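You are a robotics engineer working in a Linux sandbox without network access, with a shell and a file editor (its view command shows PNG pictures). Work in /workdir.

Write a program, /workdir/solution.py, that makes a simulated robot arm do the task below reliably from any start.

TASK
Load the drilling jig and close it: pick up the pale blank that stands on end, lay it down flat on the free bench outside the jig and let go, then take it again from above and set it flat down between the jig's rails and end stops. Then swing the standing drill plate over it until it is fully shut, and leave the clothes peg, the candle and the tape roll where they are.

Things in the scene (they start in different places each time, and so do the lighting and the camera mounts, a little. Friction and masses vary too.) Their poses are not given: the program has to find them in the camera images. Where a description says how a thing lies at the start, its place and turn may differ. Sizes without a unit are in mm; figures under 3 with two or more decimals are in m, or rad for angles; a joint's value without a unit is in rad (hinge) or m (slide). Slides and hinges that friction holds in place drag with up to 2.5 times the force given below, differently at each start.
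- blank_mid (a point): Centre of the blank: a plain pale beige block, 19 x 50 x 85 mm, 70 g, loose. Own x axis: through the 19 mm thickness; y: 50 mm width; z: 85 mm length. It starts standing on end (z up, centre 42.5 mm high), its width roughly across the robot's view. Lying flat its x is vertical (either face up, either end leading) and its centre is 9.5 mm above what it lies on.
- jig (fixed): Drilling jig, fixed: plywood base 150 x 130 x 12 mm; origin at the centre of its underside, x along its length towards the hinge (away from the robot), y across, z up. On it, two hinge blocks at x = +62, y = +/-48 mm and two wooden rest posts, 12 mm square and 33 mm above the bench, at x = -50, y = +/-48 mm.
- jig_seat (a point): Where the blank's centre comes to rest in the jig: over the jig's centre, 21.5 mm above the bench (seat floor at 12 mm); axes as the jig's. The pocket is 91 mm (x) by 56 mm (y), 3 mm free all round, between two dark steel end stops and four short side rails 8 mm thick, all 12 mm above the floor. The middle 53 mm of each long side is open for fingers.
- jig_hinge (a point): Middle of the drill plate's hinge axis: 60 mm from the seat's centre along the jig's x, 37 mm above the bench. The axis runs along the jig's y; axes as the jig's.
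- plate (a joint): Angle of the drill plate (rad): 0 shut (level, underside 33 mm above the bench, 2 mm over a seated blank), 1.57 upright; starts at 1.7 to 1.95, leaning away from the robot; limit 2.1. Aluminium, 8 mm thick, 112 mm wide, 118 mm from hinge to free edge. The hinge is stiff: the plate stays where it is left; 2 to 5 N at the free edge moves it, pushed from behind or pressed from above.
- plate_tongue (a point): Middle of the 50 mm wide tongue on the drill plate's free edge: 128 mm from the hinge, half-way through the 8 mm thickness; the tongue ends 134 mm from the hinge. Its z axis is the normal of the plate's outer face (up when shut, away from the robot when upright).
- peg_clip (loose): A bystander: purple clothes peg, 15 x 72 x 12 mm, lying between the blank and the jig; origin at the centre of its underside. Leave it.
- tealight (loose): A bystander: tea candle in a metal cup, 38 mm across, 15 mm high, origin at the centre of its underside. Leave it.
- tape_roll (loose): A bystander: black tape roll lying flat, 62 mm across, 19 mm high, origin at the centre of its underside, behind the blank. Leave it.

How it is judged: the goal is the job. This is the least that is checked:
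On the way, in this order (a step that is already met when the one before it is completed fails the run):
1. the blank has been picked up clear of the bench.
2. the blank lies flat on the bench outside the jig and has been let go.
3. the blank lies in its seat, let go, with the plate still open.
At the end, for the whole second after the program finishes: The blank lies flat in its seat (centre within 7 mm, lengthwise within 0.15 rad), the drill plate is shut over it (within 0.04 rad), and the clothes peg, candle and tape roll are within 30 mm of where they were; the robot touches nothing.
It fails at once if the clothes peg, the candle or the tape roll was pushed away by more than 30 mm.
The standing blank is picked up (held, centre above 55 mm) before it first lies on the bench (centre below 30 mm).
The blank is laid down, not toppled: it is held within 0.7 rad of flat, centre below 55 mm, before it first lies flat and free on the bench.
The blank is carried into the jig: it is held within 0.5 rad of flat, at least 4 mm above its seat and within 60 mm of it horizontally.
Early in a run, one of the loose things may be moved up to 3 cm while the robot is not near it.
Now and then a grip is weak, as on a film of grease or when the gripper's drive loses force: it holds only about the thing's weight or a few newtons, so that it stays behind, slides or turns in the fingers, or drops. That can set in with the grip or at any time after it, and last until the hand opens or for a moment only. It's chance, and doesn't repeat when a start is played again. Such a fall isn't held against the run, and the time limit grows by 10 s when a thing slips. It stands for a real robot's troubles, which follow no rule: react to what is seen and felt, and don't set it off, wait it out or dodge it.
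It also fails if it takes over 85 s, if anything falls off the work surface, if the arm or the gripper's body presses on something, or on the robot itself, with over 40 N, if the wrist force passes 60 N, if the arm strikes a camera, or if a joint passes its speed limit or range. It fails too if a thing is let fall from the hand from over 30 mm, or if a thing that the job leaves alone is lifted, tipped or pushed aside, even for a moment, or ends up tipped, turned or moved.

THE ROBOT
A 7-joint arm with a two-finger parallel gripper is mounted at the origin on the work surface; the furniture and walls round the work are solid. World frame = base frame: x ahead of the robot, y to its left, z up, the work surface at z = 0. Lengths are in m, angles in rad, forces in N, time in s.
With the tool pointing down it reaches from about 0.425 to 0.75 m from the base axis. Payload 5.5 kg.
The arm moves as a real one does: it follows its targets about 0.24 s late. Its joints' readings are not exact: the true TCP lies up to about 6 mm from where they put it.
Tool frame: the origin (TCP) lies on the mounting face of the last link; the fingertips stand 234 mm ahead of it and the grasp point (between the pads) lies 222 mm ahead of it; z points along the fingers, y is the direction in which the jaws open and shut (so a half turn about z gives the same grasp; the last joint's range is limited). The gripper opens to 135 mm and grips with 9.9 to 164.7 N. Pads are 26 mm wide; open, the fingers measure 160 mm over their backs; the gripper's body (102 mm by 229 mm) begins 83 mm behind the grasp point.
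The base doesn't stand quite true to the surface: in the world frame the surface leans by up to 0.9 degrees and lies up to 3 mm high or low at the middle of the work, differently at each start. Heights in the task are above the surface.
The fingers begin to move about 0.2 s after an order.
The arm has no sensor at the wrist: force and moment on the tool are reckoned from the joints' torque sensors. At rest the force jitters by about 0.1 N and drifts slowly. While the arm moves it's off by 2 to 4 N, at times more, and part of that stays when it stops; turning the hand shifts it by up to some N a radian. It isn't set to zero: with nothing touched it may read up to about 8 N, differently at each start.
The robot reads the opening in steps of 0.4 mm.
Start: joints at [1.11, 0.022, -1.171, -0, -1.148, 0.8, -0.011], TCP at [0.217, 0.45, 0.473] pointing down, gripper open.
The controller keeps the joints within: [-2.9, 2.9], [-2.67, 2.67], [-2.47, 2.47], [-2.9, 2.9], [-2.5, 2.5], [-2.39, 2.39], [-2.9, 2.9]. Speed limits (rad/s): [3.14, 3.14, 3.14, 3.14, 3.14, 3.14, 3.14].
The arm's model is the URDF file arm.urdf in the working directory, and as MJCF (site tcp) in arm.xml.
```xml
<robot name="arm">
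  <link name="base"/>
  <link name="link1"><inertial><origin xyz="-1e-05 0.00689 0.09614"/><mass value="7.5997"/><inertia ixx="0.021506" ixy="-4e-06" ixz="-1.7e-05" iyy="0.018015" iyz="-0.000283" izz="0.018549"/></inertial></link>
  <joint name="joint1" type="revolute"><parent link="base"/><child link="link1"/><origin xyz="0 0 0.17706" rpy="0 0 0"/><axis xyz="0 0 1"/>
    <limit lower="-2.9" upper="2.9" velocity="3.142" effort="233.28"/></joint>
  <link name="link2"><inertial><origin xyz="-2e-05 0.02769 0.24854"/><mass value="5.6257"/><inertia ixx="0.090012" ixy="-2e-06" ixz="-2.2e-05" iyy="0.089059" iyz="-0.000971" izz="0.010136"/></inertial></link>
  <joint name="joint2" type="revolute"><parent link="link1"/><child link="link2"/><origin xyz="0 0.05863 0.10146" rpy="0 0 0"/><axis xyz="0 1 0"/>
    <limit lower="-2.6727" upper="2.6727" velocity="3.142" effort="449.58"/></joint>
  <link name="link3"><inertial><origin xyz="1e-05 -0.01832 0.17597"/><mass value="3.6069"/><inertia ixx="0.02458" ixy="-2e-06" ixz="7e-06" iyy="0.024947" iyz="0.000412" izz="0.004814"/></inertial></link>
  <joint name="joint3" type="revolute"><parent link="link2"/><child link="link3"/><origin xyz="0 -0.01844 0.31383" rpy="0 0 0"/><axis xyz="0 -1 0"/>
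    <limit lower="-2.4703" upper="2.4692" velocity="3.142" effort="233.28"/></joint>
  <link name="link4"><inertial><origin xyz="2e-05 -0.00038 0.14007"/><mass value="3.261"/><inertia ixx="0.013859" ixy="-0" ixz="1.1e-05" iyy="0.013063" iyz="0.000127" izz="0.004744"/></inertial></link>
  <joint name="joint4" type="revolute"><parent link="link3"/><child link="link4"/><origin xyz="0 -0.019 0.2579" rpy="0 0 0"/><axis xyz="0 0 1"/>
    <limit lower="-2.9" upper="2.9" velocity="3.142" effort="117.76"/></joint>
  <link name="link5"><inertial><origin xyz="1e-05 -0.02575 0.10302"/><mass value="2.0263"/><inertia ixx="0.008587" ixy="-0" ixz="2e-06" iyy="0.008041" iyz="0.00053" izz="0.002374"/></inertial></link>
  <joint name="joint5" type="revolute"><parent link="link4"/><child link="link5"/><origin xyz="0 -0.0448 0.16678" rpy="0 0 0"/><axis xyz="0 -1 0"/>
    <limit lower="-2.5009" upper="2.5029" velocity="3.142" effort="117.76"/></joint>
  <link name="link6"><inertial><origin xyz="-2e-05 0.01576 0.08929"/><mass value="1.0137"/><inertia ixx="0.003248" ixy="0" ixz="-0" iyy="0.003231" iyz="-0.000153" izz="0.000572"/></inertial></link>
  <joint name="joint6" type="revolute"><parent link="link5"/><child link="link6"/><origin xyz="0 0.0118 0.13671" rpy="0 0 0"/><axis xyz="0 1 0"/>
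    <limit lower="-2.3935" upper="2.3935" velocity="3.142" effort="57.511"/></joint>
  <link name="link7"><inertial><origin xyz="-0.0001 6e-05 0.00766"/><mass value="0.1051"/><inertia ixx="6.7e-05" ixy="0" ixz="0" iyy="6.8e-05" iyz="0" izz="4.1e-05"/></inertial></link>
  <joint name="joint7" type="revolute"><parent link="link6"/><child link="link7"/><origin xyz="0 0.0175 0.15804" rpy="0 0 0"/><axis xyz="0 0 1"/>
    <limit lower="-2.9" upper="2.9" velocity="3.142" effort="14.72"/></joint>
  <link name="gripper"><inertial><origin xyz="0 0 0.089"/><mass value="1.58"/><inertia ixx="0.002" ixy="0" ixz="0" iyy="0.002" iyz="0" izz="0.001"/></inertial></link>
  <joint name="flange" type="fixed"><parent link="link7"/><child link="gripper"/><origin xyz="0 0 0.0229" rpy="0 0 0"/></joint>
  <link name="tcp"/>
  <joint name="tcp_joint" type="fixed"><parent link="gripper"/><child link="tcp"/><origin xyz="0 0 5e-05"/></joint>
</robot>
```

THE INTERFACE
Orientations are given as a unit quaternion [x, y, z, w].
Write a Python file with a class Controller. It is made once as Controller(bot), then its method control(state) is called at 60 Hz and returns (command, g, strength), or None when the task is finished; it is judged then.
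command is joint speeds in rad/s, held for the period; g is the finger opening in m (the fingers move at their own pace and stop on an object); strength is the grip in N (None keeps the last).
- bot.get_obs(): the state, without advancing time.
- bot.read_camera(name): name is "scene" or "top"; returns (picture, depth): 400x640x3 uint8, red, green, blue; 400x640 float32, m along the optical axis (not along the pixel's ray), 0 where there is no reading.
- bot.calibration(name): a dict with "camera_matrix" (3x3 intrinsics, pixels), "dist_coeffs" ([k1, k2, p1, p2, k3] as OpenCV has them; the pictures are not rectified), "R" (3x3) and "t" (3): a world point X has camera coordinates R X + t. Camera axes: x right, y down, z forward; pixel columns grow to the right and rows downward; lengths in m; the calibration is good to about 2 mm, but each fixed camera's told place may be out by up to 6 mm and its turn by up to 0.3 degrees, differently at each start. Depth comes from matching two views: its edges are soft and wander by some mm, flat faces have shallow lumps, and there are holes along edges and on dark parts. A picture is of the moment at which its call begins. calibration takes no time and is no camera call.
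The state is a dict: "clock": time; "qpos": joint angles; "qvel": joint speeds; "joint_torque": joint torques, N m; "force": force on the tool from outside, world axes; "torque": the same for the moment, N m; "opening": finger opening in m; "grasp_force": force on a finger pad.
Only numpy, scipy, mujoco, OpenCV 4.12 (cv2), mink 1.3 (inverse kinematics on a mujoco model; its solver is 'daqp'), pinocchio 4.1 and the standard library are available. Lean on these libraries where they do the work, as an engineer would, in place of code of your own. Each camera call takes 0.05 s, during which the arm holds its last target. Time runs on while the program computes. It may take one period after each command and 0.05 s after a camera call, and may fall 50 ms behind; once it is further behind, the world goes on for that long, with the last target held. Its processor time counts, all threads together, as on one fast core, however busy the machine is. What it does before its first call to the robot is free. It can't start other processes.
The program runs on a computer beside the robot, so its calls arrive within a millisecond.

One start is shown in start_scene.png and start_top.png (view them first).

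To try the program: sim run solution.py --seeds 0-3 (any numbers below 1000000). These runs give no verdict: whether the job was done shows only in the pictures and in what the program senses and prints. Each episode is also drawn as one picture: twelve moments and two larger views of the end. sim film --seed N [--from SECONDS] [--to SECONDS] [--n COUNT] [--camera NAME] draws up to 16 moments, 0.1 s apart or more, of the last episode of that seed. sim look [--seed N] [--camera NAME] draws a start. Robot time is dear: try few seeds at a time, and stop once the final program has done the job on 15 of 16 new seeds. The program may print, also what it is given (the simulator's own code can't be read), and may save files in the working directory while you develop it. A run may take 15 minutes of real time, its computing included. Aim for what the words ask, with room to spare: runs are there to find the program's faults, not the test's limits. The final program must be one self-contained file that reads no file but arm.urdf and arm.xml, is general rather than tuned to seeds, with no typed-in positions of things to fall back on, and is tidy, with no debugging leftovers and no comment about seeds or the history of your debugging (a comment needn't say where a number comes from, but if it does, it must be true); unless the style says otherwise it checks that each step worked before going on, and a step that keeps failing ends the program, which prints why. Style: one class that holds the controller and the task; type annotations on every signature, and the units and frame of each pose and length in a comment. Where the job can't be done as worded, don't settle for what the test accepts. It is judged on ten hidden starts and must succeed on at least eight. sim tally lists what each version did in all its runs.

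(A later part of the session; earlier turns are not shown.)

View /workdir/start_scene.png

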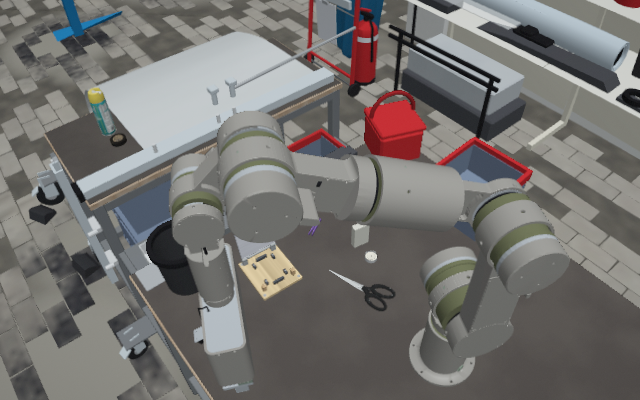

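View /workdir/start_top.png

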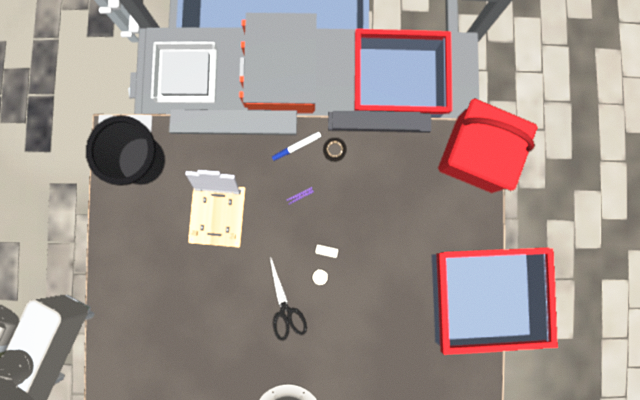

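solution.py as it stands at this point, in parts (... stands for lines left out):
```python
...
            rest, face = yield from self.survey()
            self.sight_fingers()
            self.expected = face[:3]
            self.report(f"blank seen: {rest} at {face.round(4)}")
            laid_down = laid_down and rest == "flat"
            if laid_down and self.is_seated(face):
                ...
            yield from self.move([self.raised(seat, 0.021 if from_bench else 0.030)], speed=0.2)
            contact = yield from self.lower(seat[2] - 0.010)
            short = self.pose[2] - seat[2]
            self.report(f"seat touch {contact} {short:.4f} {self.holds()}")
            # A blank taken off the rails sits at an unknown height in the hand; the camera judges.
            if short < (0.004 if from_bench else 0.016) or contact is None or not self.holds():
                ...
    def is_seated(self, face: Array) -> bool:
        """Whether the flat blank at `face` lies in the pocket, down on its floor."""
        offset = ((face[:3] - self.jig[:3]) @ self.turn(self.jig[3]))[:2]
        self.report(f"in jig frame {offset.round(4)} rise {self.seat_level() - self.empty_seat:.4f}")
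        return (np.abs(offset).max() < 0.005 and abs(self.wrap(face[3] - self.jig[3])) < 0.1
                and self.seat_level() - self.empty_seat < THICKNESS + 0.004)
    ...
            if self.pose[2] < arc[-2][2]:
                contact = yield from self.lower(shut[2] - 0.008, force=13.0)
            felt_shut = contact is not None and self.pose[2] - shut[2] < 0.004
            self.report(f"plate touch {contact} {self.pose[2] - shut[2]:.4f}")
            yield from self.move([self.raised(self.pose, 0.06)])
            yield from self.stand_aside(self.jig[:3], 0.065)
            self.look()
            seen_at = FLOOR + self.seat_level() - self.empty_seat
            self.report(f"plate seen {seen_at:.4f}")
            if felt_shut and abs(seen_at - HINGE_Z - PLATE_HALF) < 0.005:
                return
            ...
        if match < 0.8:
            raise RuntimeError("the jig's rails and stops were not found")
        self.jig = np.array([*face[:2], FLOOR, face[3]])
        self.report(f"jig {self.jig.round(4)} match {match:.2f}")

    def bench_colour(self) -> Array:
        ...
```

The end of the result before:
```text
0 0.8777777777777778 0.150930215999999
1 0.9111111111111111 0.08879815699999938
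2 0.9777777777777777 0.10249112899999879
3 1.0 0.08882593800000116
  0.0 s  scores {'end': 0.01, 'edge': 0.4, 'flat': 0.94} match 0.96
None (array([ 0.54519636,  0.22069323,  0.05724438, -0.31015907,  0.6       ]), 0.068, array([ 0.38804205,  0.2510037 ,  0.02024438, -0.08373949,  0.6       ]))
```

```bash
cd /workdir; cp solution.py with_prints.py; python3 - <<'E'
import re
s=open('solution.py').read()
for key in ['f"grasp {','f"touch {','f"seat touch','f"in jig frame','f"plate touch','f"plate seen','f"gripped','f"feel {','f"gauge {','f"scores','f"fingers']:
    s,n=re.subn(r' *self\.report\('+re.escape(key)+r'.*\n','',s);assert n==1,key
s=s.replace('f"jig {self.jig.round(4)} match {match:.2f}"','f"jig found at {self.jig.round(3)}"').replace('f"blank seen: {rest} at {face.round(4)}"','f"blank seen ({rest}) at {face.round(3)}"')
open('solution.py','w').write(s)
E
cat solution.py | sed -n 1,430p; awk 'length>100{print FILENAME": "FNR": "length}' solution.py
```

```bash
cd /workdir; sed -n '431,$p' solution.py
```

```text
"""Lay the standing blank flat, load it into the drilling jig and shut the drill plate.

Lengths are in m, angles in rad, forces in N and times in s.
The bench frame is the world frame tilted and raised so that z = 0 is the work surface
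as the top camera sees it. Everything is in that frame unless a comment says otherwise.
A hand pose is [x, y, z, yaw, pitch] of the grasp point: the jaws open level and across the
heading `yaw`; pitch 0 points the fingers down and a positive pitch swings them to the heading.
A face pose is [x, y, z, yaw] of the middle of a level rectangle, its long side along `yaw`.
"""
from collections.abc import Callable, Generator, Iterable
from functools import cache
from itertools import count, pairwise, product
from typing import Any

import cv2
import mink
import mujoco
import numpy as np
from scipy.interpolate import CubicSpline
from scipy.ndimage import gaussian_filter1d, maximum_filter1d
from scipy.spatial.transform import Rotation

Array = np.ndarray
Command = tuple[Array, float, float]  # joint speeds (rad/s), opening (m), grip (N)
Plan = tuple[Array, float, Array]  # hand pose to grip at, opening (m), hand pose to let go at
Steps = Generator[Command, None, Any]

DT = 1 / 60
MAX_HANDLINGS = 7  # tries at moving the blank before giving up
SEAT_TRIES = 4  # tries at entering the pocket with one grip

# Blank (m). For each way it can rest: long and short side of its top face, and that face's height.
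LENGTH, WIDTH, THICKNESS = 0.085, 0.050, 0.019
RESTS = {"end": (WIDTH, THICKNESS, LENGTH), "edge": (LENGTH, THICKNESS, WIDTH),
         "flat": (LENGTH, WIDTH, THICKNESS)}

# Jig (m, jig frame). Steel parts are (|x|, |y|, length, width, darkness in the picture).
FLOOR, POST_TOP, PLATE_TOP = 0.012, 0.033, 0.172  # heights; the plate upright
STEEL = ((0.0485, 0.0, 0.006, 0.036, 1.0), (0.034, 0.032, 0.015, 0.008, 0.6))
HINGE_X, HINGE_Z, PLATE_HALF = 0.060, 0.037, 0.004
PUSH_RADIUS = 0.105  # from the hinge to where the fingertips bear on the plate

# Hand (m, tool frame).
GRASP_AHEAD = 0.222  # grasp point ahead of the TCP
TIP_AHEAD = 0.012  # fingertips ahead of the grasp point
PAD_HALF = 0.013
LEANS = (0.28, 0.42)  # pitches (rad) for grips from above, which keep the body off the plate
PUSH_PITCH = 0.18  # rad
TIP_GAP = 0.003  # fingertips above the underside of a flat blank
FULL_OPENING = 0.135
FLAT_OPENING = 0.084
OPENINGS = {"end": 0.12, "edge": FULL_OPENING, "flat": FLAT_OPENING}  # coming down on the blank
HOVER = 0.083  # height above a grip from which the hand comes straight down
LIFT = 0.062  # straight lift after a grip
GAUGE_SHIFT = 0.006  # how far off centre the hand stands to gauge the blank's place by touch
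GRIP = 30.0  # N
PAD_TOUCH = 0.04  # N

# Arm (m).
SHOULDER_Z = 0.2785  # height of joint 2
WRIST_BEHIND = 0.403  # joint 6 behind the grasp point

# With the top camera's told focal length, the rails' known spacing measures 0.8 % short.
FOCAL_CORRECTION = 0.992

# Map of obstacle heights: first cell's centre (x, y), cell size, and cells along x and y.
MAP_ORIGIN, CELL, MAP_SIZE = np.array([0.0, -0.6]), 0.005, (200, 240)
LOW_THING = 0.020  # height given to things that show in colour but are lost in the depth noise


class Controller:
    """Runs the task as a generator that yields one command per control period."""

    def __init__(self, bot: Any) -> None:
        cv2.setNumThreads(1)
        self.bot = bot
        self.model = mujoco.MjModel.from_xml_path("arm.xml")
        # Narrowed ranges (rad) keep the elbow up and the arm from folding onto itself.
        self.model.jnt_range[[2, 4, 5]] = [[-2.3, -0.15], [-2.1, 2.1], [-2.3, 2.3]]
        self.arm = mink.Configuration(self.model)
        self.limits = [mink.ConfigurationLimit(self.model, min_distance_from_limits=0.03)]
        self.tool_task = mink.FrameTask("tcp", "site", position_cost=30.0, orientation_cost=10.0)
        self.posture = np.array([0.0, 0.2, -1.2, 0.0, -0.9, 0.7, 0.0])
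        self.posture_task = mink.PostureTask(
            self.model, cost=0.02 * np.array([0.2, 0.3, 1.8, 1.0, 1.0, 1.0, 0.2]))
        self.posture_task.set_target(self.posture)

        calibration = bot.calibration("top")
        self.intrinsics = np.array(calibration["camera_matrix"])
        self.intrinsics[[0, 1], [0, 1]] *= FOCAL_CORRECTION
        self.distortion = np.asarray(calibration["dist_coeffs"])
        # A bench point p has camera coordinates camera_rotation @ p + camera_shift.
        self.camera_rotation = np.asarray(calibration["R"])
        self.camera_shift = np.asarray(calibration["t"])
        pixels = np.mgrid[:400, :640][::-1].reshape(2, -1).T.astype(np.float32)
        rays = cv2.undistortPoints(pixels[:, None], self.intrinsics, self.distortion)
        self.rays = np.dstack([rays.reshape(400, 640, 2), np.ones((400, 640))])

        # The arm's readings put a bench point p at bench_rotation @ (p + arm_offset) (world frame).
        self.bench_rotation = np.eye(3)
        self.arm_offset = np.zeros(3)
        self.picture = np.zeros((400, 640, 3), np.float32)
        self.cloud = np.zeros((400, 640, 3))  # bench point of each pixel; z = -1 without a reading
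        self.heights = np.full(MAP_SIZE, LOW_THING, np.float32)  # 0 on free bench
        self.jig = np.zeros(4)  # face pose of the seat's floor
        self.first_picture = self.picture  # the bench before the arm came over it
        self.empty_seat = FLOOR  # height of the empty seat as the camera measures it

        self.state = bot.get_obs()
        self.target = np.array(self.state["qpos"])  # joint target (rad)
        self.pose = self.hand_pose(self.target)  # hand pose at the target
        self.home = self.pose.copy()
        self.opening = float(self.state["opening"])
        self.lean = LEANS[0]  # pitch for gripping the flat blank
        self.width = WIDTH  # of the blank between the jaws
        self.gripped_at = self.pose.copy()  # hand pose at the last grip
        self.load: Array | None = None  # points of the held blank (tool axes, from the grasp point)
        self.expected = np.zeros(3)  # where to look for the top of the blank next
        self.steps = self.run()

    def control(self, state: dict[str, Any]) -> Command | None:
        self.state = state
        try:
            return next(self.steps, None)
        except RuntimeError as reason:
            print(f"Stopped at {state['clock']:.1f} s: {reason}")
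            return None

    def report(self, message: str) -> None:
        print(f"{self.state['clock']:5.1f} s  {message}")

    # ---------------------------------------------------------------- task

    def run(self) -> Steps:
        self.look(3)
        self.fit_bench()
        self.find_jig()
        self.first_picture, self.empty_seat = self.picture, self.seat_level()
        yield from self.load_jig()
        yield from self.shut_plate()
        self.report("done: the blank is seated and the plate is shut")

    def load_jig(self) -> Steps:
        """Take the next step that the blank's observed state calls for, until it is seated."""
        rest, face = yield from self.survey()
        self.expected = face[:3]
        self.choose_lean()
        laid_down = False  # laid flat on the bench by the hand, rather than dropped there
        for handling in count():
            yield from self.stand_aside(self.expected, 0.04 if self.expected[2] > 0.06 else 0.065)
            rest, face = yield from self.survey()
            self.sight_fingers()
            self.expected = face[:3]
            self.report(f"blank seen ({rest}) at {face.round(3)}")
            laid_down = laid_down and rest == "flat"
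            if laid_down and self.is_seated(face):
                return
            if handling == MAX_HANDLINGS:
                raise RuntimeError("the blank could not be brought into its seat")
            askew = self.wrap(face[3] - self.jig[3])
            grasp = self.flat_grasp(face, self.jig[3] + askew)
            if laid_down and abs(askew) < 0.9 and self.can_reach(grasp, FLAT_OPENING):
                yield from self.seat_blank(face, grasp)
            else:
                laid_down = yield from self.lay_down(rest, face)

    def lay_down(self, rest: str, face: Array) -> Steps:
        """Lay the blank flat on free bench or, if it is hemmed in, stand it in the open first.

        Returns True if it was felt to land while still held.
        """
        plan = self.plan_lay_down(rest, face) or self.plan_move_out(rest, face)
        if plan is None:
            raise RuntimeError("found no way to take the blank and lay it on free bench")
        grasp, opening, site = plan
        self.look(1)
        if np.linalg.norm((self.fit_blank(rest, face)[1] - face)[:2]) > 0.003:
            self.report("the blank has moved")
            return False
        picked = yield from self.pick(rest, face, grasp, opening)
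        return picked and (yield from self.put_down(site))

    def put_down(self, site: Array) -> Steps:
        """Lower the held blank onto the bench at hand pose `site` and let go; True if it landed."""
        yield from self.travel(self.raised(site, 0.05))
        # A blank that has turned in the fingers lands early, and is pressed on until it is flat.
        yield from self.lower(site[2] + 0.014, speed=0.035, force=10.0)
        contact = yield from self.lower(site[2] - 0.016)
        landed = contact is not None and self.holds()
        yield from self.release()
        return landed

    def seat_blank(self, face: Array, grasp: Array) -> Steps:
        """Take the flat blank from above and set it down in the pocket, feeling for the floor."""
        from_bench = not self.over_jig(face)
        if not (yield from self.pick("flat", face, grasp, FLAT_OPENING, gauge=from_bench)):
            return
        along = (self.gripped_at[:3] - face[:3]) @ self.turn(grasp[3])[:, 0]
        # Carried sideways, the blank tends to end up about 2 mm short of where it is aimed.
        axes = self.turn(self.jig[3])
        extra = np.clip(0.02 * (self.jig[:3] - face[:3]) @ axes[:, 1], -0.002, 0.002)
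        seat = self.raised(self.from_above(self.jig[:2], self.jig[3]), FLOOR)
        seat[:3] += axes @ [along, extra, 0.0]
        yield from self.travel(self.seat_approach())
        for _ in range(SEAT_TRIES):
            # Straight down from well above, as joints that reverse near the rails swerve the hand.
            yield from self.move([self.raised(seat, 0.055)], speed=0.2)
            yield from self.move([self.raised(seat, 0.021 if from_bench else 0.030)], speed=0.2)
            contact = yield from self.lower(seat[2] - 0.010)
            short = self.pose[2] - seat[2]
            # A blank taken off the rails sits at an unknown height in the hand; the camera judges.
            if short < (0.004 if from_bench else 0.016) or contact is None or not self.holds():
                yield from self.release()
                return
            self.report("the blank landed short of the floor; shifting away from the contact")
            yield from self.move([self.raised(seat, 0.035)])
            seat[:2] -= 0.0035 * contact / np.linalg.norm(contact)
        self.report("the blank will not go in; putting it back to take it afresh")
        yield from self.move([self.seat_approach()], speed=0.2)
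        yield from self.put_down(grasp)

    def over_jig(self, face: Array) -> bool:
        x, y, _ = (face[:3] - self.jig[:3]) @ self.turn(self.jig[3])
        return abs(x) < 0.085 and abs(y) < 0.075

    def is_seated(self, face: Array) -> bool:
        """Whether the flat blank at `face` lies in the pocket, down on its floor."""
        offset = ((face[:3] - self.jig[:3]) @ self.turn(self.jig[3]))[:2]
        return (np.abs(offset).max() < 0.005 and abs(self.wrap(face[3] - self.jig[3])) < 0.1
                and self.seat_level() - self.empty_seat < THICKNESS + 0.004)

    def shut_plate(self) -> Steps:
        """Push the plate over from behind with closed fingers and press it onto its posts."""
        arc = [self.push_pose(angle) for angle in np.linspace(np.pi / 2, 0.12, 12)]
        shut = self.push_pose(0.0)
        behind = arc[0].copy()
        behind[:3] += 0.068 * self.turn(self.jig[3])[:, 0]  # clears the plate at its widest open
        self.opening = 0.0
        for _ in range(2):
            yield from self.travel(self.raised(behind, 0.055))
            yield from self.settle(0.1)
            yield from self.move([behind], speed=0.2)
            unloaded = self.state["force"]
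            yield from self.move(arc, speed=0.11,
                                 stop=lambda: np.linalg.norm(self.state["force"] - unloaded) > 28)
            contact = None
            if self.pose[2] < arc[-2][2]:
                contact = yield from self.lower(shut[2] - 0.008, force=13.0)
            felt_shut = contact is not None and self.pose[2] - shut[2] < 0.004
            yield from self.move([self.raised(self.pose, 0.06)])
            yield from self.stand_aside(self.jig[:3], 0.065)
            self.look()
            seen_at = FLOOR + self.seat_level() - self.empty_seat
            if felt_shut and abs(seen_at - HINGE_Z - PLATE_HALF) < 0.005:
                return
            self.report("the plate is not shut yet")
        raise RuntimeError("the plate would not shut")

    def push_pose(self, angle: float) -> Array:
        """Hand pose whose leading fingertip edge lies on the outer face of the plate at `angle`."""
        c, s = np.cos(angle), np.sin(angle)
        contact = np.array([HINGE_X - PUSH_RADIUS * c + PLATE_HALF * s, 0.0,
                            HINGE_Z + PUSH_RADIUS * s + PLATE_HALF * c])  # jig frame
        pose = np.array([*self.jig[:2], 0.0, self.jig[3], PUSH_PITCH])
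        pose[:3] += self.turn(self.jig[3]) @ contact - self.axes(pose) @ [PAD_HALF, 0.0, TIP_AHEAD]
        return pose

    # ---------------------------------------------------------------- handling

    def pick(self, rest: str, face: Array, grasp: Array, opening: float,
             gauge: bool = False) -> Steps:
        """Grip the blank at hand pose `grasp` and lift it; True if it came along."""
        self.width = self.jaw_span(rest, face, grasp)
        self.opening = opening
        if gauge:
            grasp = grasp + [*(GAUGE_SHIFT * self.turn(grasp[3])[:, 1]), 0.0, 0.0]
        yield from self.travel(self.raised(grasp, HOVER if rest == "end" else 0.05))
        yield from self.settle(0.1)
        if rest != "flat":
            yield from self.move([grasp], speed=0.2)
        elif self.over_jig(face):
            yield from self.move([self.raised(grasp, 0.01)], speed=0.2)
            yield from self.lower(self.level(face) - 0.013 + self.tip_drop(grasp[4]))
        else:
            yield from self.feel_down(grasp)
        yield from self.settle()
        if gauge:
            yield from self.gauge_offset(face)
        if (yield from self.grip()):
            self.gripped_at = self.hand_pose(self.state["qpos"])
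            self.load = (self.blank_points(rest, face) - self.gripped_at[:3]) @ self.axes(grasp)
            yield from self.move([self.raised(self.pose, LIFT)], speed=0.15)
            yield from self.settle(0.06)
            if self.holds():
                return True
        self.report("the blank did not come along")
        self.load = None
        yield from self.release()
        return False

    def grip(self) -> Steps:
        """Close on the blank, and do it again if the grip feels weak; True if it is held firmly."""
        for _ in range(3):
            yield from self.jaws(0.0)
            if not self.holds() or self.state["grasp_force"] > 0.85 * GRIP:
                return self.holds()
            self.report("the grip is weak; gripping again")
            yield from self.jaws(self.width + 0.025)
        return False

    def feel_down(self, grasp: Array) -> Steps:
        """Find the bench with the open fingers beside the flat blank, then take up pose `grasp`."""
        yield from self.move([self.raised(grasp, 0.011)], speed=0.2)
        contact = yield from self.lower(grasp[2] - 0.017)
        tips = self.pose[2] - self.tip_drop(grasp[4])
        if contact is not None and tips < 0.012:
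            self.shift_arm(np.array([0.0, 0.0, tips]))
        grasp = self.raised(grasp, self.pose[2] + TIP_GAP - grasp[2])
        # The joints stick on small reversals, so the hand comes back down from higher up.
        yield from self.move([self.raised(grasp, 0.018)])
        yield from self.settle(0.04)
        yield from self.move([grasp])

    def gauge_offset(self, face: Array) -> Steps:
        """Correct the arm's offset across the jaws by the opening at which a pad meets the blank.

        The hand stands GAUGE_SHIFT to the left of the blank's centre, so the right pad is first.
        """
        if self.state["grasp_force"] > PAD_TOUCH:
            return
        for opening in np.arange(self.width + 0.024, self.width - 0.012, -0.03 * DT):
            self.opening = opening
            yield self.command(self.target)
            if self.state["grasp_force"] > PAD_TOUCH:
                pose = self.hand_pose(self.state["qpos"])
                across = self.turn(pose[3])[:, 1]
                error = (pose[:3] - face[:3]) @ across - (self.state["opening"] - self.width) / 2
                if abs(error) < 0.006:
                    self.shift_arm(error * across)
                return

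    def release(self) -> Steps:
        """Open the jaws and back straight up, noting where to look for a blank that was held."""
        if self.lost():
            self.report("the blank slipped out of the hand")
        if self.load is not None:
            centre = self.pose[:3] + self.axes(self.pose) @ self.load.mean(axis=0)
            self.expected = np.array([*centre[:2], np.ptp(self.load @ self.axes(self.pose)[2])])
        self.load = None
        yield from self.jaws(self.width + 0.025)
        yield from self.move([self.raised(self.pose, HOVER)], speed=0.3)

    def holds(self) -> bool:
        return abs(self.state["opening"] - self.width) < 0.005

    def lost(self) -> bool:
        return self.load is not None and not self.holds()

    def jaws(self, opening: float) -> Steps:
        """Order an opening and wait until the fingers have come to rest."""
        self.opening = opening
        readings = []
        while len(readings) < 30 or (np.ptp(readings[-10:]) > 0.0005 and len(readings) < 180):
            readings.append(self.state["opening"])
            yield self.command(self.target)

    # ---------------------------------------------------------------- planning

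    def choose_lean(self) -> None:
        """Lean back no further than it takes for the hand to have room over the seat."""
        for lean in LEANS:
            self.lean = lean
            if self.can_reach(self.flat_grasp(self.jig, self.jig[3]), FLAT_OPENING, 0.01):
                return

    def free_spots(self) -> tuple[Array, Array]:
        """Places (x, y) within reach that have room for the blank, and a cost for being cramped."""
        room = cv2.distanceTransform((self.heights == 0).astype(np.uint8), cv2.DIST_L2, 5) * CELL
        cells = np.argwhere(room[::5, ::5] > 0.055) * 5
        cells = cells[np.linalg.norm(MAP_ORIGIN + cells * CELL, axis=1) > 0.425]
        return MAP_ORIGIN + cells * CELL, 8 * np.maximum(0.09 - room[tuple(cells.T)], 0)

    def plan_lay_down(self, rest: str, face: Array) -> Plan | None:
        """How to take the blank and leave it flat on free bench.

        Roomy sites near the jig and parallel to it are preferred, and so are low carries.
        """
        spots, cramped = self.free_spots()
        turns = np.repeat([0.0, -0.3, 0.3, -0.6, 0.6], len(spots))
        spots, cramped = np.tile(spots, (5, 1)), np.tile(cramped, 5)
        spot_costs = np.linalg.norm(spots - self.jig[:2], axis=1) + 0.3 * np.abs(turns) + cramped
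        options = []
        # Held by its ends, the blank is parallel to the jig when the hand is square to it.
        squares = (-np.pi / 2, np.pi / 2) if rest == "edge" else (0.0,)
        for (grasp, pitch), square in product(self.grasps(rest, face), squares):
            if self.can_reach(grasp, OPENINGS[rest]):
                sites = np.column_stack(np.broadcast_arrays(
                    *spots.T, self.tip_drop(pitch) + TIP_GAP, self.jig[3] + turns + square, pitch))
                costs = (spot_costs + self.strain(sites) + self.strain(grasp)
                         + 5 * np.linalg.norm(grasp[:2] - face[:2]) + 0.5 * abs(pitch))
                options += [(cost, grasp, site) for cost, site in zip(costs, sites) if cost < np.inf]

        hand = self.hand_points(WIDTH)
        best, plan, tried = np.inf, None, 0
        for cost, grasp, site in sorted(options, key=lambda option: option[0]):
            if cost >= best or (plan is not None and tried > 40):
                break
            if self.headroom(site, self.hand_points(OPENINGS[rest])) > site[2] - 0.008:
                continue
            tried += 1
            askew = self.wrap(site[3] + squares[0] - self.jig[3])
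            regrasp = self.from_above(site[:2], self.jig[3] + askew)
            carries = np.vstack([
                self.route(self.raised(grasp, LIFT), self.raised(site, 0.05), hand),
                self.route(self.raised(regrasp, LIFT), self.seat_approach(), hand)])
            cost += 3 * max(carries[:, 2].max() - 0.12, 0)
            if (cost < best and self.strain(carries).max() < np.inf
                    and self.can_reach(site, OPENINGS[rest])
                    and self.can_reach(regrasp, FLAT_OPENING, 0.015)):
                best, plan = cost, (grasp, OPENINGS[rest], site)
        return plan

    def plan_move_out(self, rest: str, face: Array) -> Plan | None:
        """How to take a hemmed-in blank from above and set it down in the open, resting as it is."""
        spots, cramped = self.free_spots()
        spots = spots[np.argsort(np.linalg.norm(spots - face[:2], axis=1) + cramped)]
        found = self.tight_grasp(rest, face)
        if found is None:
            return None
        grasp, opening = found
solution.py: 401: 101
solution.py: 424: 101
solution.py: 445: 101
solution.py: 455: 106
solution.py: 469: 101
solution.py: 485: 108
solution.py: 580: 101
solution.py: 586: 101
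solution.py: 813: 102
solution.py: 884: 103
solution.py: 930: 102
solution.py: 972: 102
```

```text
        flat = rest == "flat"
        z = self.tip_drop(grasp[4]) + TIP_GAP if flat else grasp[2]
        for spot in spots:
            yaw = self.jig[3] if flat else np.arctan2(spot[1], spot[0]) + np.pi / 2
            turn = self.wrap(yaw - face[3])
            xy = spot + self.turn(turn)[:2, :2] @ (grasp[:2] - face[:2])
            site = np.array([*xy, z, grasp[3] + turn, grasp[4]])
            next_grasps = self.grasps(rest, np.array([*spot, face[2], yaw]))
            ways = sum(self.can_reach(pose, OPENINGS[rest], 0.015) for pose, _ in next_grasps)
            if ways >= 3 and self.can_reach(site, opening + 0.01, 0.01):
                return grasp, opening, site
        return None

    def tight_grasp(self, rest: str, face: Array) -> tuple[Array, float] | None:
        """A hand pose and opening that fit in among the blank's neighbours, either way across it."""
        flat, bearing = rest == "flat", np.arctan2(face[1], face[0])
        pitches = (0.0, -0.3, 0.3, -0.6, 0.6)
        shifts = (0.0, -0.012, 0.012, -0.03, 0.03) if flat else (0.0,)
        for slack, shift, pitch, quarter in product((0.02, 0.0), shifts, pitches, (np.pi / 2, 0.0)):
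            yaw = bearing + self.wrap(face[3] + quarter - bearing)
            grasp = np.array([*face[:2], face[2] - 0.014, yaw, pitch])
            grasp[:3] += shift * self.turn(yaw)[:, 0]
            span = self.jaw_span(rest, face, grasp)
            if flat:
                grasp[2] = self.flat_grasp(face, yaw)[2] + self.tip_drop(pitch) - self.tip_drop(self.lean)
            if abs(shift) > 0.02 and span == LENGTH:
                continue
            # Beside a flat blank the fingers may use half of the map's margin.
            opening = span + 0.018 if flat else min(span + 0.06, FULL_OPENING)
            if self.can_reach(grasp, opening - 0.01 * flat, slack):
                return grasp, opening
        return None

    def grasps(self, rest: str, face: Array) -> list[tuple[Array, float]]:
        """Hand poses on the blank, each with the pitch at which it then lies flat."""
        bearing = np.arctan2(face[1], face[0])
        if rest == "flat":
            yaw = bearing + self.wrap(face[3] - bearing)
            shifts = np.outer((0.0, -0.012, 0.012, -0.024, 0.024), [*self.turn(yaw)[:, 0], 0.0, 0.0])
            return [(self.flat_grasp(face, yaw) + shift, self.lean) for shift in shifts]
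        yaw = bearing + self.wrap(face[3] + np.pi / 2 - bearing)
        options = []
        for pitch in np.radians([-45, 45, -40, 40, 50, -35]):
            side = np.sign(pitch)
            flat_pitch = pitch - side * np.pi / 2
            # Off the mid-plane, so that the fingertips end up just above the blank's underside.
            offset = self.tip_drop(flat_pitch) + TIP_GAP - THICKNESS / 2
            xy = face[:2] - side * offset * self.turn(yaw)[:2, 0]
            z = max(face[2] / 2 + 0.004, 0.035)
            options.append((np.array([*xy, z, yaw, pitch]), flat_pitch))
        return options

    def flat_grasp(self, face: Array, yaw: float) -> Array:
        """Hand pose on the flat blank; over the jig it is above the posts, to feel down from."""
        return self.raised(self.from_above(face[:2], yaw), POST_TOP + 0.004 if self.over_jig(face) else 0.0)

    def from_above(self, xy: Array, yaw: float) -> Array:
        """Hand pose for gripping a blank that lies flat on the bench at `xy`."""
        return np.array([*xy, self.tip_drop(self.lean) + TIP_GAP, yaw, self.lean])

    def seat_approach(self) -> Array:
        """Hand pose above the seat and a little short of it, well clear of the open plate."""
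        xy = self.jig[:2] - 0.03 * self.turn(self.jig[3])[:2, 0]
        return self.raised(self.from_above(xy, self.jig[3]), 0.06)

    @staticmethod
    def jaw_span(rest: str, face: Array, grasp: Array) -> float:
        """The blank's size between the jaws of a hand at pose `grasp`."""
        length, width, _ = RESTS[rest]
        return length if abs(np.sin(grasp[3] - face[3])) > 0.7 else width

    def strain(self, poses: Array) -> Array:
        """A cost for each hand pose that grows as the arm folds or stretches; infinite beyond."""
        wrist = poses[..., :3] - WRIST_BEHIND * self.axes(poses)[..., 2]
        stretch = (np.linalg.norm(wrist - [0.0, 0.0, SHOULDER_Z], axis=-1) - 0.57) / 0.255
        return np.where(np.abs(stretch) < 1, 0.3 * stretch ** 6, np.inf)

    def can_reach(self, pose: Array, opening: float, slack: float = 0.0) -> bool:
        """Whether the open hand can come down at `pose` and `slack` to each side."""
        ends = np.array([pose, self.raised(pose, HOVER)])
        around = pose + slack * np.vstack([np.zeros(5), np.eye(2, 5), -np.eye(2, 5)])
        return (self.strain(ends).max() < np.inf
                and self.headroom(around, self.hand_points(opening)).max() < pose[2] - 0.005
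                and all(self.solve(end) is not None for end in ends))

    @staticmethod
    @cache
    def hand_parts(opening: float) -> list[Array]:
        """Points over each finger, the body, its side bracket and the wrist.

        They are along the tool's axes, from the grasp point.
        """
        inner, outer = opening / 2, opening / 2 + 0.013
        boxes = [((-PAD_HALF, inner, -0.083), (PAD_HALF, outer, TIP_AHEAD)),
                 ((-PAD_HALF, -outer, -0.083), (PAD_HALF, -inner, TIP_AHEAD)),
                 ((-0.038, -0.115, -GRASP_AHEAD), (0.038, 0.115, -0.083)),
                 ((-0.068, -0.02, -0.125), (-0.038, 0.02, -0.083)),
                 ((-0.05, -0.05, -0.46), (0.05, 0.05, -GRASP_AHEAD))]
        grids = [np.meshgrid(*(np.linspace(a, b, int((b - a) / 0.025) + 2) for a, b in zip(*box)))
                 for box in boxes]
        return [np.stack(grid, -1).reshape(-1, 3) for grid in grids]

    def hand_points(self, opening: float) -> Array:
        return np.vstack(self.hand_parts(opening))

    def blank_points(self, rest: str, face: Array) -> Array:
        """Points through the blank whose top is at `face`."""
        grid = np.mgrid[-0.5:0.5:5j, -0.5:0.5:3j, -1:0:3j].reshape(3, -1).T
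        return face[:3] + (grid * RESTS[rest]) @ self.turn(face[3]).T

    def headroom(self, poses: Array, points: Array, floor: float = -np.inf) -> Array:
        """For each hand pose, the z at which `points` (tool axes) would first touch an obstacle.

        Free bench counts as being at height `floor`.
        """
        offsets = points @ np.swapaxes(self.axes(poses), -1, -2)
        cells = np.rint((poses[..., None, :2] + offsets[..., :2] - MAP_ORIGIN) / CELL).astype(int)
        cells = np.clip(cells, 0, np.subtract(MAP_SIZE, 1))
        heights = self.heights[cells[..., 0], cells[..., 1]]
        return (np.where(heights > 0, heights, floor) - offsets[..., 2]).max(axis=-1)

    def route(self, start: Array, goal: Array, points: Array) -> Array:
        """Hand poses from above `start` to above `goal`, past or over whatever is in the way."""
        paths = []
        for swing in (0.0, 0.06, 0.12, 0.18):
            path = self.between(start, goal, swing)
            needed = self.headroom(path, points, LOW_THING) + 0.018
            needed = np.maximum(path[:, 2], maximum_filter1d(needed, 7, mode="nearest"))
            path[:, 2] = gaussian_filter1d(needed, 1.2, mode="nearest")
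            path[[0, -1], 2] = np.maximum(path[[0, -1], 2], [start[2], goal[2]])
            climb = path[:, 2].max() - max(start[2], goal[2])
            if self.strain(path).max() == np.inf:
                climb += 1.0
            if climb < 0.02:
                return path
            paths.append((climb + 0.1 * swing, path))
        return min(paths, key=lambda option: option[0])[1]

    def travel(self, goal: Array) -> Steps:
        """Go to hand pose `goal` by a clear route."""
        carrying = self.load is not None
        points = self.hand_points(self.width if carrying else self.opening)
        if carrying:
            points = np.vstack([points, self.load])
        path = self.route(self.pose, goal, points)
        legs = [path[:1], path[1:], [goal]]
        if self.strain(path).max() == np.inf:
            # Too far to reach with the hand leaning so much: it leans only once it is there.
            upright = goal * [1, 1, 1, 1, 0]
            first, second = self.route(self.pose, upright, points), self.route(upright, goal, points)
            legs = [first[:1], first[1:], second, [goal]]
        for leg in legs:
            yield from self.move(leg, speed=0.3 if carrying else 0.45)

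    def stand_aside(self, point: Array, radius: float) -> Steps:
        """Bring the hand close beside `point`, leaning so that the camera sees `radius` round it."""
        self.opening = FULL_OPENING
        patch = point + [radius * self.turn(a)[:, 0] for a in np.arange(8) * np.pi / 4]
        columns, rows = np.clip(self.project(patch), 0, [639, 399]).T
        bearing = np.arctan2(point[1], point[0])
        options = []
        for gap, turn, pitch in product(radius + np.array([0.015, 0.045, 0.09, 0.15]),
                                        (-1.3, -0.9, 0.0, 0.9, 1.3), (-0.8, 0.8)):
            xy = point[:2] - np.sign(pitch) * gap * self.turn(bearing + turn)[:2, 0]
            pose = np.array([*xy, 0.0, bearing + turn, pitch])
            pose[2] = max(self.headroom(pose, self.hand_points(self.opening)) + 0.025, 0.133)
            joints = self.solve(pose) if self.strain(pose) < 0.2 else None
            if joints is not None:
                distance = np.linalg.norm(pose[:3] - point)
                options.append((25 * distance + np.abs(joints - self.target).max(), pose, joints))
        options.sort(key=lambda option: option[0])
        clear = (pose for _, pose, joints in options
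                 if not self.arm_mask(joints)[rows, columns].any())
        yield from self.travel(next(clear, self.home))
        yield from self.settle(0.06)

    # ---------------------------------------------------------------- motion

    def command(self, joints: Array) -> Command:
        speeds = np.clip((joints - self.target) / DT, -2.5, 2.5)
        self.target = self.target + speeds * DT
        return speeds, self.opening, GRIP

    def move(self, poses: Iterable[Array], speed: float = 0.45,
             stop: Callable[[], bool] | None = None) -> Steps:
        """Move smoothly through hand poses at up to `speed` (m/s), ending early on `stop()`.

        Like `lower`, it halts when a carried blank is lost, until `release` has been called.
        """
        if self.lost():
            return
        path = [self.pose]
        for pose in poses:
            path += list(self.between(path[-1], pose)[1:])
        joints = [self.target]
        for pose in path[1:]:
            joints.append(self.solve(pose, joints[-1]))
            if joints[-1] is None:
                raise RuntimeError(f"hand pose {pose.round(3)} is out of reach")
        # Time each piece would take at full speed.
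        pieces = np.maximum(np.linalg.norm(np.diff(path, axis=0)[:, :3], axis=1) / speed,
                            np.abs(np.diff(joints, axis=0)).max(axis=1) / 1.5)
        times = np.concatenate([[0.0], np.cumsum(pieces + 1e-6)])
        if times[-1] < 1e-3:
            return
        spline = CubicSpline(times, joints)
        ticks = int(max(1.5 * times[-1], 1.3 * np.sqrt(times[-1])) / DT) + 1
        for share in np.arange(1, ticks + 1) / ticks:
            yield self.command(spline(times[-1] * share ** 2 * (3 - 2 * share)))
            if self.lost() or (stop and stop()):
                yield from self.halt()
                return
        self.pose = path[-1]

    def lower(self, z: float, speed: float = 0.013, force: float = 6.0) -> Steps:
        """Creep down towards height `z` until the upward force steps by `force`.

        Returns the contact's (x, y) from the grasp point, or None if nothing was met.
        """
        yield from self.settle(0.04)
        start, drop = self.target, self.pose[2] - z
        if self.lost() or drop <= 0:
            return None
        end = self.solve(self.raised(self.pose, -drop), start)
        if end is None:
            raise RuntimeError("the surface is out of reach")
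        wrenches = []
        for share in np.linspace(0, 1, max(int(drop / speed / DT), 2)):
            yield self.command(start + share * (end - start))
            wrenches.append(self.wrench())
            before = np.mean(wrenches[-14:][:5], axis=0)  # a recent reading, as the sensing drifts
            if wrenches[-1][2] - before[2] > force or wrenches[-1][2] - wrenches[0][2] > 24:
                yield from self.halt()
                _, _, push, about_x, about_y, _ = (wrenches[-1] + self.wrench()) / 2 - before
                yield from self.settle()
                return np.array([-about_y, about_x]) / max(push, force)
            if self.lost():
                break
        self.pose = self.hand_pose(self.target)
        return None

    def halt(self) -> Steps:
        """Take the target back to where the lagging arm is now."""
        gap = np.abs(self.target - self.state["qpos"]).max()
        for joints in np.linspace(self.target, self.state["qpos"], 3 + int(gap / 0.03))[1:]:
            yield self.command(joints)
        self.pose = self.hand_pose(self.target)

    def wrench(self) -> Array:
        """Force on the tool and its moment about the grasp point (N, N m; world axes)."""
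        force, lever = self.state["force"], GRASP_AHEAD * self.axes(self.pose)[:, 2]
        return np.concatenate([force, self.state["torque"] - np.cross(lever, force)])

    def settle(self, speed: float = 0.008) -> Steps:
        """Wait while the arm catches up with its target, until no joint exceeds `speed` (rad/s)."""
        for tick in range(60):
            if tick > 10 and np.abs(self.state["qvel"]).max() < speed:
                return
            yield self.command(self.target)

    # ---------------------------------------------------------------- geometry

    @staticmethod
    def wrap(angle: float) -> float:
        """The smallest angle that equals `angle` but for half turns."""
        return (angle + np.pi / 2) % np.pi - np.pi / 2

    @staticmethod
    def turn(yaw: float) -> Array:
        return Rotation.from_euler("z", yaw).as_matrix()

    @staticmethod
    def axes(pose: Array) -> Array:
        """The tool's axes, as columns, at a hand pose or at each of several."""
        angles = np.stack([pose[..., 3], np.pi - pose[..., 4]], axis=-1)
        return Rotation.from_euler("ZY", angles).as_matrix()

    @staticmethod
    def raised(pose: Array, height: float) -> Array:
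        return pose + [0.0, 0.0, height, 0.0, 0.0]

    @staticmethod
    def tip_drop(pitch: float) -> float:
        """How far the lowest fingertip edge lies below the grasp point."""
        return TIP_AHEAD * np.cos(pitch) + PAD_HALF * abs(np.sin(pitch))

    @staticmethod
    def between(start: Array, end: Array, swing: float = 0.0) -> Array:
        """Closely spaced hand poses that curve round the robot's base, `swing` closer half-way."""
< truncated lines 290-302 >
        if guess is None:
            guess = np.array([np.arctan2(pose[1], pose[0]), *self.posture[1:]])
        self.arm.update(guess)
        for _ in range(20):
            step = mink.solve_ik(self.arm, [self.tool_task, self.posture_task], 1.0, "daqp",
                                 damping=1e-6, limits=self.limits)
            self.arm.integrate_inplace(step * min(1.0, 0.4 / (np.abs(step).max() + 1e-12)), 1.0)
            if np.abs(step).max() < 1e-3:
                break
        reached = np.linalg.norm(self.tool_task.compute_error(self.arm)) < 5e-4
        return self.arm.q if reached else None

    def hand_pose(self, joints: Array) -> Array:
        self.arm.update(np.asarray(joints))
        axes = self.bench_rotation.T @ self.arm.data.site_xmat[0].reshape(3, 3)
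        tcp = self.arm.data.site_xpos[0] @ self.bench_rotation - self.arm_offset
        yaw = np.arctan2(-axes[0, 1], axes[1, 1])
        pitch = np.arctan2(axes[:, 2] @ self.turn(yaw)[:, 0], -axes[2, 2])
        return np.array([*(tcp + GRASP_AHEAD * axes[:, 2]), yaw, pitch])

    def shift_arm(self, change: Array) -> None:
        """Add a measured `change` (x, y, z) to the offset between the arm and the camera."""
        self.arm_offset += change
        self.pose = self.hand_pose(self.target)

    # ---------------------------------------------------------------- vision

    def look(self, frames: int = 2) -> None:
        """Average a few views of the top camera into `picture` and `cloud`."""
        pictures, depths = map(np.array, zip(*(self.bot.read_camera("top") for _ in range(frames))))
        self.picture = pictures.mean(axis=0, dtype=np.float32)
        depth = (depths.sum(axis=0) / np.maximum((depths > 0).sum(axis=0), 1)).astype(np.float32)
        depth = cv2.medianBlur(depth, 3)
        self.cloud = (self.rays * depth[..., None] - self.camera_shift) @ self.camera_rotation
        self.cloud[depth == 0, 2] = -1.0

    def survey(self) -> Steps:
        """Find the blank and renew the obstacle map; moves the arm right away if it has to."""
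        for attempt in range(3):
            if attempt == 2:
                yield from self.travel(self.home)
                yield from self.settle()
            self.look()
            found = self.find_blank()
            if found:
                self.map_obstacles(*found)
                return found
        raise RuntimeError("the blank was not found")

    def fit_bench(self) -> None:
        """Fit the work surface and move everything from the world frame to the bench frame."""
        points = self.cloud[::3, ::3].reshape(-1, 3)
        points = points[(np.abs(points - [0.42, 0.0, 0.0]) < [0.28, 0.33, 0.03]).all(axis=1)]
        terms = np.column_stack([points[:, :2], np.ones(len(points))])
        on_bench = np.ones(len(points), bool)
        for tolerance in (0.010, 0.006, 0.005, 0.005):
            plane = np.linalg.lstsq(terms[on_bench], points[on_bench, 2], rcond=None)[0]
            on_bench = np.abs(points[:, 2] - terms @ plane) < tolerance
        self.bench_rotation = Rotation.from_rotvec([plane[1], -plane[0], 0.0]).as_matrix()
        origin = np.array([0.0, 0.0, plane[2]])  # world frame
        self.cloud = (self.cloud - origin) @ self.bench_rotation
        self.camera_shift = self.camera_shift + self.camera_rotation @ origin
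        self.camera_rotation = self.camera_rotation @ self.bench_rotation
        # Until it is felt, the surface is taken to lie at world z = 0 in the middle of the work.
        self.shift_arm(np.array([0.0, 0.0, -0.5 * plane[0]]))
        self.home = self.pose.copy()

    def project(self, points: Array) -> Array:
        """Pixels (column, row) of bench points."""
        seen = points @ self.camera_rotation.T + self.camera_shift
        seen = np.clip(seen / seen[:, 2:], -1.0, 1.0)  # the lens model folds back further out
        pixels = cv2.projectPoints(seen, np.zeros(3), np.zeros(3), self.intrinsics, self.distortion)
        return np.rint(pixels[0][:, 0]).astype(np.int32)

    def overhead(self, image: Array, face: Array, size: tuple[int, int], step: float) -> Array:
        """Resample a camera image on a level grid centred on `face`, indexed [along, across]."""
        along, across = self.turn(face[3])[:, :2].T * step
        corner = face[:3] - along * (size[0] - 1) / 2 - across * (size[1] - 1) / 2
        to_camera = self.camera_rotation @ np.column_stack([across, along, corner])
        to_camera[:, 2] += self.camera_shift
        maps = cv2.initUndistortRectifyMap(self.intrinsics, self.distortion, np.linalg.inv(to_camera),
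                                           np.eye(3), size[::-1], cv2.CV_32FC1)
        return cv2.remap(image.astype(np.float32), *maps, cv2.INTER_LINEAR)

    @staticmethod
    def rectangle(along: Array, across: Array, length: float, width: float, step: float) -> Array:
        """How much of each cell (size `step`, at `along`, `across`) a centred rectangle covers."""
        return (np.clip((length / 2 - np.abs(along)) / step + 0.5, 0, 1)
                * np.clip((width / 2 - np.abs(across)) / step + 0.5, 0, 1)).astype(np.float32)

    def search(self, inside: Array, outside: Array, length: float, width: float, z: float,
               yaws: Array) -> tuple[float, Array]:
        """Best face pose at height `z` of a rectangle filled by one mask and not ringed by another.

        Returns it with its score, which is 1 for a perfect match.
        """
        step, size, area = 0.004, (171, 261), np.array([0.45, 0.0, z, 0.0])
        masks = np.dstack([self.overhead(mask, area, size, step) for mask in (inside, outside)])
        half = int((np.hypot(length, width) / 2 + 0.015) / step)
        x, y = np.mgrid[-half:half + 1, -half:half + 1] * step
        best = -np.inf, area
        for yaw in yaws:
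            along, across = x * np.cos(yaw) + y * np.sin(yaw), y * np.cos(yaw) - x * np.sin(yaw)
            core, rim, ring = (self.rectangle(along, across, length + extra, width + extra, step)
                               for extra in (0.0, 0.008, 0.020))
            ring -= rim
            kernel = np.dstack([core / core.sum(), -ring / ring.sum()])
            scores = cv2.matchTemplate(masks, kernel, cv2.TM_CCORR)
            cell = np.unravel_index(scores.argmax(), scores.shape)
            if scores[cell] > best[0]:
                xy = area[:2] + (np.add(cell, half) - np.subtract(size, 1) / 2) * step
                best = float(scores[cell]), np.array([*xy, z, yaw])
        return best

    def align(self, image: Array, face: Array, template: Array) -> tuple[float, Array]:
        """Refine a face pose by aligning a 1 mm template with an image; returns match and pose."""
        pad, face, match = 12, face.copy(), 0.0
        middle = (np.array(template.shape[::-1]) - 1) / 2
        for _ in range(2):
            view = self.overhead(image, face, tuple(np.add(template.shape, 2 * pad)), 0.001)
            try:
                match, warp = cv2.findTransformECC(
                    template, view, np.float32([[1, 0, pad], [0, 1, pad]]), cv2.MOTION_EUCLIDEAN,
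                    (cv2.TERM_CRITERIA_COUNT | cv2.TERM_CRITERIA_EPS, 40, 1e-5), None, 7)
            except cv2.error:
                return 0.0, face
            across, along = (warp @ [*middle, 1] - middle - pad) * 0.001
            face[:3] += self.turn(face[3]) @ [along, across, 0.0]
            face[3] -= np.arctan2(warp[1, 0], warp[0, 0])
        return match, face

    def find_jig(self) -> None:
        """Find the plywood base, then fix the seat by the steel stops and rails."""
        red, green, blue = np.moveaxis(self.picture, 2, 0)
        wood = (green > 170) & (red - blue > 10) & (np.abs(self.cloud[..., 2]) < 0.05)
        # The plate hides the base beyond the hinge, which leaves a square to be seen.
        _, face = self.search(wood, wood, 0.13, 0.13, FLOOR, np.arange(-0.6, 0.61, 0.075))
        face[:3] += self.turn(face[3]) @ [0.01, 0.0, 0.010]
        x, y = np.abs(np.mgrid[-54:55, -39:40]) * 0.001
        template = 1 - sum(dark * self.rectangle(x - cx, y - cy, length, width, 0.001)
                           for cx, cy, length, width, dark in STEEL)
        match, face = self.align(red, face, template)
        if match < 0.8:
            raise RuntimeError("the jig's rails and stops were not found")
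        self.jig = np.array([*face[:2], FLOOR, face[3]])
        self.report(f"jig found at {self.jig.round(3)}")

    def bench_colour(self) -> Array:
        return np.median(self.picture[::4, ::4][np.abs(self.cloud[::4, ::4, 2]) < 0.004], axis=0)

    def find_blank(self) -> tuple[str, Array] | None:
        """How the blank rests (a key of RESTS) and the face pose of its top, if it is in full view."""
        white = self.picture[..., 2] > min(2.35 * self.bench_colour()[2], 240)
        top = cv2.dilate(self.cloud[..., 2], np.ones((5, 5)))
        found = {}
        for rest, (length, width, z) in RESTS.items():
            level = (top > z - 0.015) & (top < z + 0.035)
            found[rest] = self.search(white & level, white, length, width, z,
                                      np.arange(0, np.pi, np.pi / 15))
        rest = max(found, key=lambda name: found[name][0])
        score, face = found[rest]
        over_jig = self.over_jig(face)
        if over_jig:
            face[2] += FLOOR
        match, face = self.fit_blank(rest, face)
        return (rest, face) if score > 0.5 and match > (0.6 if over_jig else 0.85) else None

    def fit_blank(self, rest: str, face: Array) -> tuple[float, Array]:
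        """Refine the face pose of the blank's top; returns the match and the pose."""
        length, width, _ = RESTS[rest]
        rows, columns = int(length * 500) + 6, int(width * 500) + 6
        x, y = np.mgrid[-rows:rows + 1, -columns:columns + 1] * 0.001
        # Blue parts the blank from plywood, and the floor of 180 hides its shaded sides.
        return self.align(np.maximum(self.picture[..., 2], 180), face,
                          self.rectangle(x, y, length, width, 0.001))

    def level(self, face: Array) -> float:
        """Height that the camera measures round the middle of a face."""
        return float(np.median(self.overhead(self.cloud[..., 2], face, (13, 7), 0.004)))

    def seat_level(self) -> float:
        """Measured height of whatever is uppermost over the seat."""
        return self.level(self.jig + [0.0, 0.0, THICKNESS, 0.0])

    def sight_fingers(self) -> None:
        """Correct the arm's offset by where the fingertips hide parts of the first picture."""
        gain = np.median(self.picture[::8, ::8] / (self.first_picture[::8, ::8] + 1), axis=(0, 1))
        hidden = np.abs(self.picture - np.minimum(gain * self.first_picture, 255)).max(axis=2) > 28
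        pose = self.hand_pose(self.state["qpos"])
        axes, camera = self.turn(pose[3]), -self.camera_shift @ self.camera_rotation
        tips = pose[:3] + TIP_AHEAD * self.axes(pose)[:, 2]
        template, pad = np.zeros((51, 211), np.float32), 18  # 1 mm cells, level with the tips
        for finger in self.hand_parts(self.opening)[:2]:
            rays = pose[:3] + finger @ self.axes(pose).T - camera
            shadow = (camera + rays * (tips[2] - camera[2]) / rays[:, 2:] - tips) @ axes
            cells = np.rint(shadow[:, 1::-1] * 1000 + [105, 25]).astype(np.int32)
            cv2.fillConvexPoly(template, cv2.convexHull(cells), 1.0)
        view = self.overhead(hidden, np.array([*tips, pose[3]]), (51 + 2 * pad, 211 + 2 * pad), 0.001)
        near_fingers = cv2.dilate(template, np.ones((51, 21)))
        scores = cv2.matchTemplate(view, template, cv2.TM_CCOEFF_NORMED, mask=near_fingers)
        _, match, _, (across, along) = cv2.minMaxLoc(np.nan_to_num(scores, posinf=0.0))
        if match > 0.9:
            self.shift_arm(axes @ [pad - along, pad - across, 0] * 0.001)

    def arm_mask(self, joints: Array) -> Array:
        """Pixels of the top camera that the arm may cover."""
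        pose = self.hand_pose(joints)
        links = self.arm.data.xpos[2:7] @ self.bench_rotation - self.arm_offset
        discs = links[:, None] + [0.13 * self.turn(a)[:, 0] for a in np.arange(8) * np.pi / 4]
        parts = [np.vstack(pair) for pair in pairwise(discs)]
        parts += [pose[:3] + part @ self.axes(pose).T for part in self.hand_parts(self.opening)]
        mask = np.zeros((400, 640), np.uint8)
        for part in parts:
            cv2.fillConvexPoly(mask, cv2.convexHull(self.project(part)), 1)
        return mask

    def map_obstacles(self, rest: str, face: Array) -> None:
        """Renew the height map wherever the camera sees it, leaving out the blank at `face`."""
        blank = np.zeros((400, 640), np.uint8)
        outline = cv2.convexHull(self.project(self.blank_points(rest, face)))
        blank = cv2.dilate(cv2.fillConvexPoly(blank, outline, 1), np.ones((11, 11))) > 0
        z = self.cloud[..., 2]
        arm = cv2.dilate(self.arm_mask(self.target) | (z > 0.35), np.ones((25, 25))) > 0

        ratio = self.picture / self.bench_colour()
        odd = (np.abs(ratio.mean(axis=2) - 1.05) > 0.33) | (np.ptp(ratio, axis=2) > 0.25)
        beyond = cv2.medianBlur(np.uint8((z < -0.05) & (z > -0.99)), 5)
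        odd |= cv2.dilate(beyond, np.ones((41, 41))) > 0  # keep well back from the bench's edges
        middle = np.array([*(MAP_ORIGIN + np.subtract(MAP_SIZE, 1) / 2 * CELL), 0.0, 0.0])
        heights = LOW_THING * np.float32(self.overhead(~odd | blank, middle, MAP_SIZE, CELL) < 0.6)
        points = self.cloud[(z > LOW_THING) & ~arm & ~blank]
        cells = np.rint((points[:, :2] - MAP_ORIGIN) / CELL).astype(int)
        inside = ((cells >= 0) & (cells < MAP_SIZE)).all(axis=1)
        np.maximum.at(heights, tuple(cells[inside].T), points[inside, 2])

        # Grown for a margin, tall things more: the depth picture rounds off their upper edges.
        centres = MAP_ORIGIN + np.moveaxis(np.indices(MAP_SIZE), 0, -1) * CELL
        x, y = np.moveaxis((centres - self.jig[:2]) @ self.turn(self.jig[3])[:2, :2], -1, 0)
        beside = np.abs(y) < 0.075  # x and y are in the jig frame
        heights = np.where(beside & (np.abs(x - 0.03) < 0.1), np.minimum(heights, LOW_THING), heights)
        near, far = (cv2.getStructuringElement(cv2.MORPH_ELLIPSE, (size, size)) for size in (5, 9))
        heights = np.maximum(cv2.dilate(heights, near), cv2.dilate(heights * (heights > 0.06), far))
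        # The jig is known better from its dimensions than from depth.
        heights = np.maximum(heights, POST_TOP * (beside & (np.abs(x) < 0.075)), dtype=np.float32)
        heights[beside & (x > HINGE_X - PLATE_HALF) & (x < 0.13)] = PLATE_TOP
        hidden = cv2.dilate(self.overhead(arm, middle, MAP_SIZE, CELL), near) > 0
        self.heights = np.where(hidden, np.maximum(self.heights, heights * (heights > LOW_THING)),
                                heights)
```

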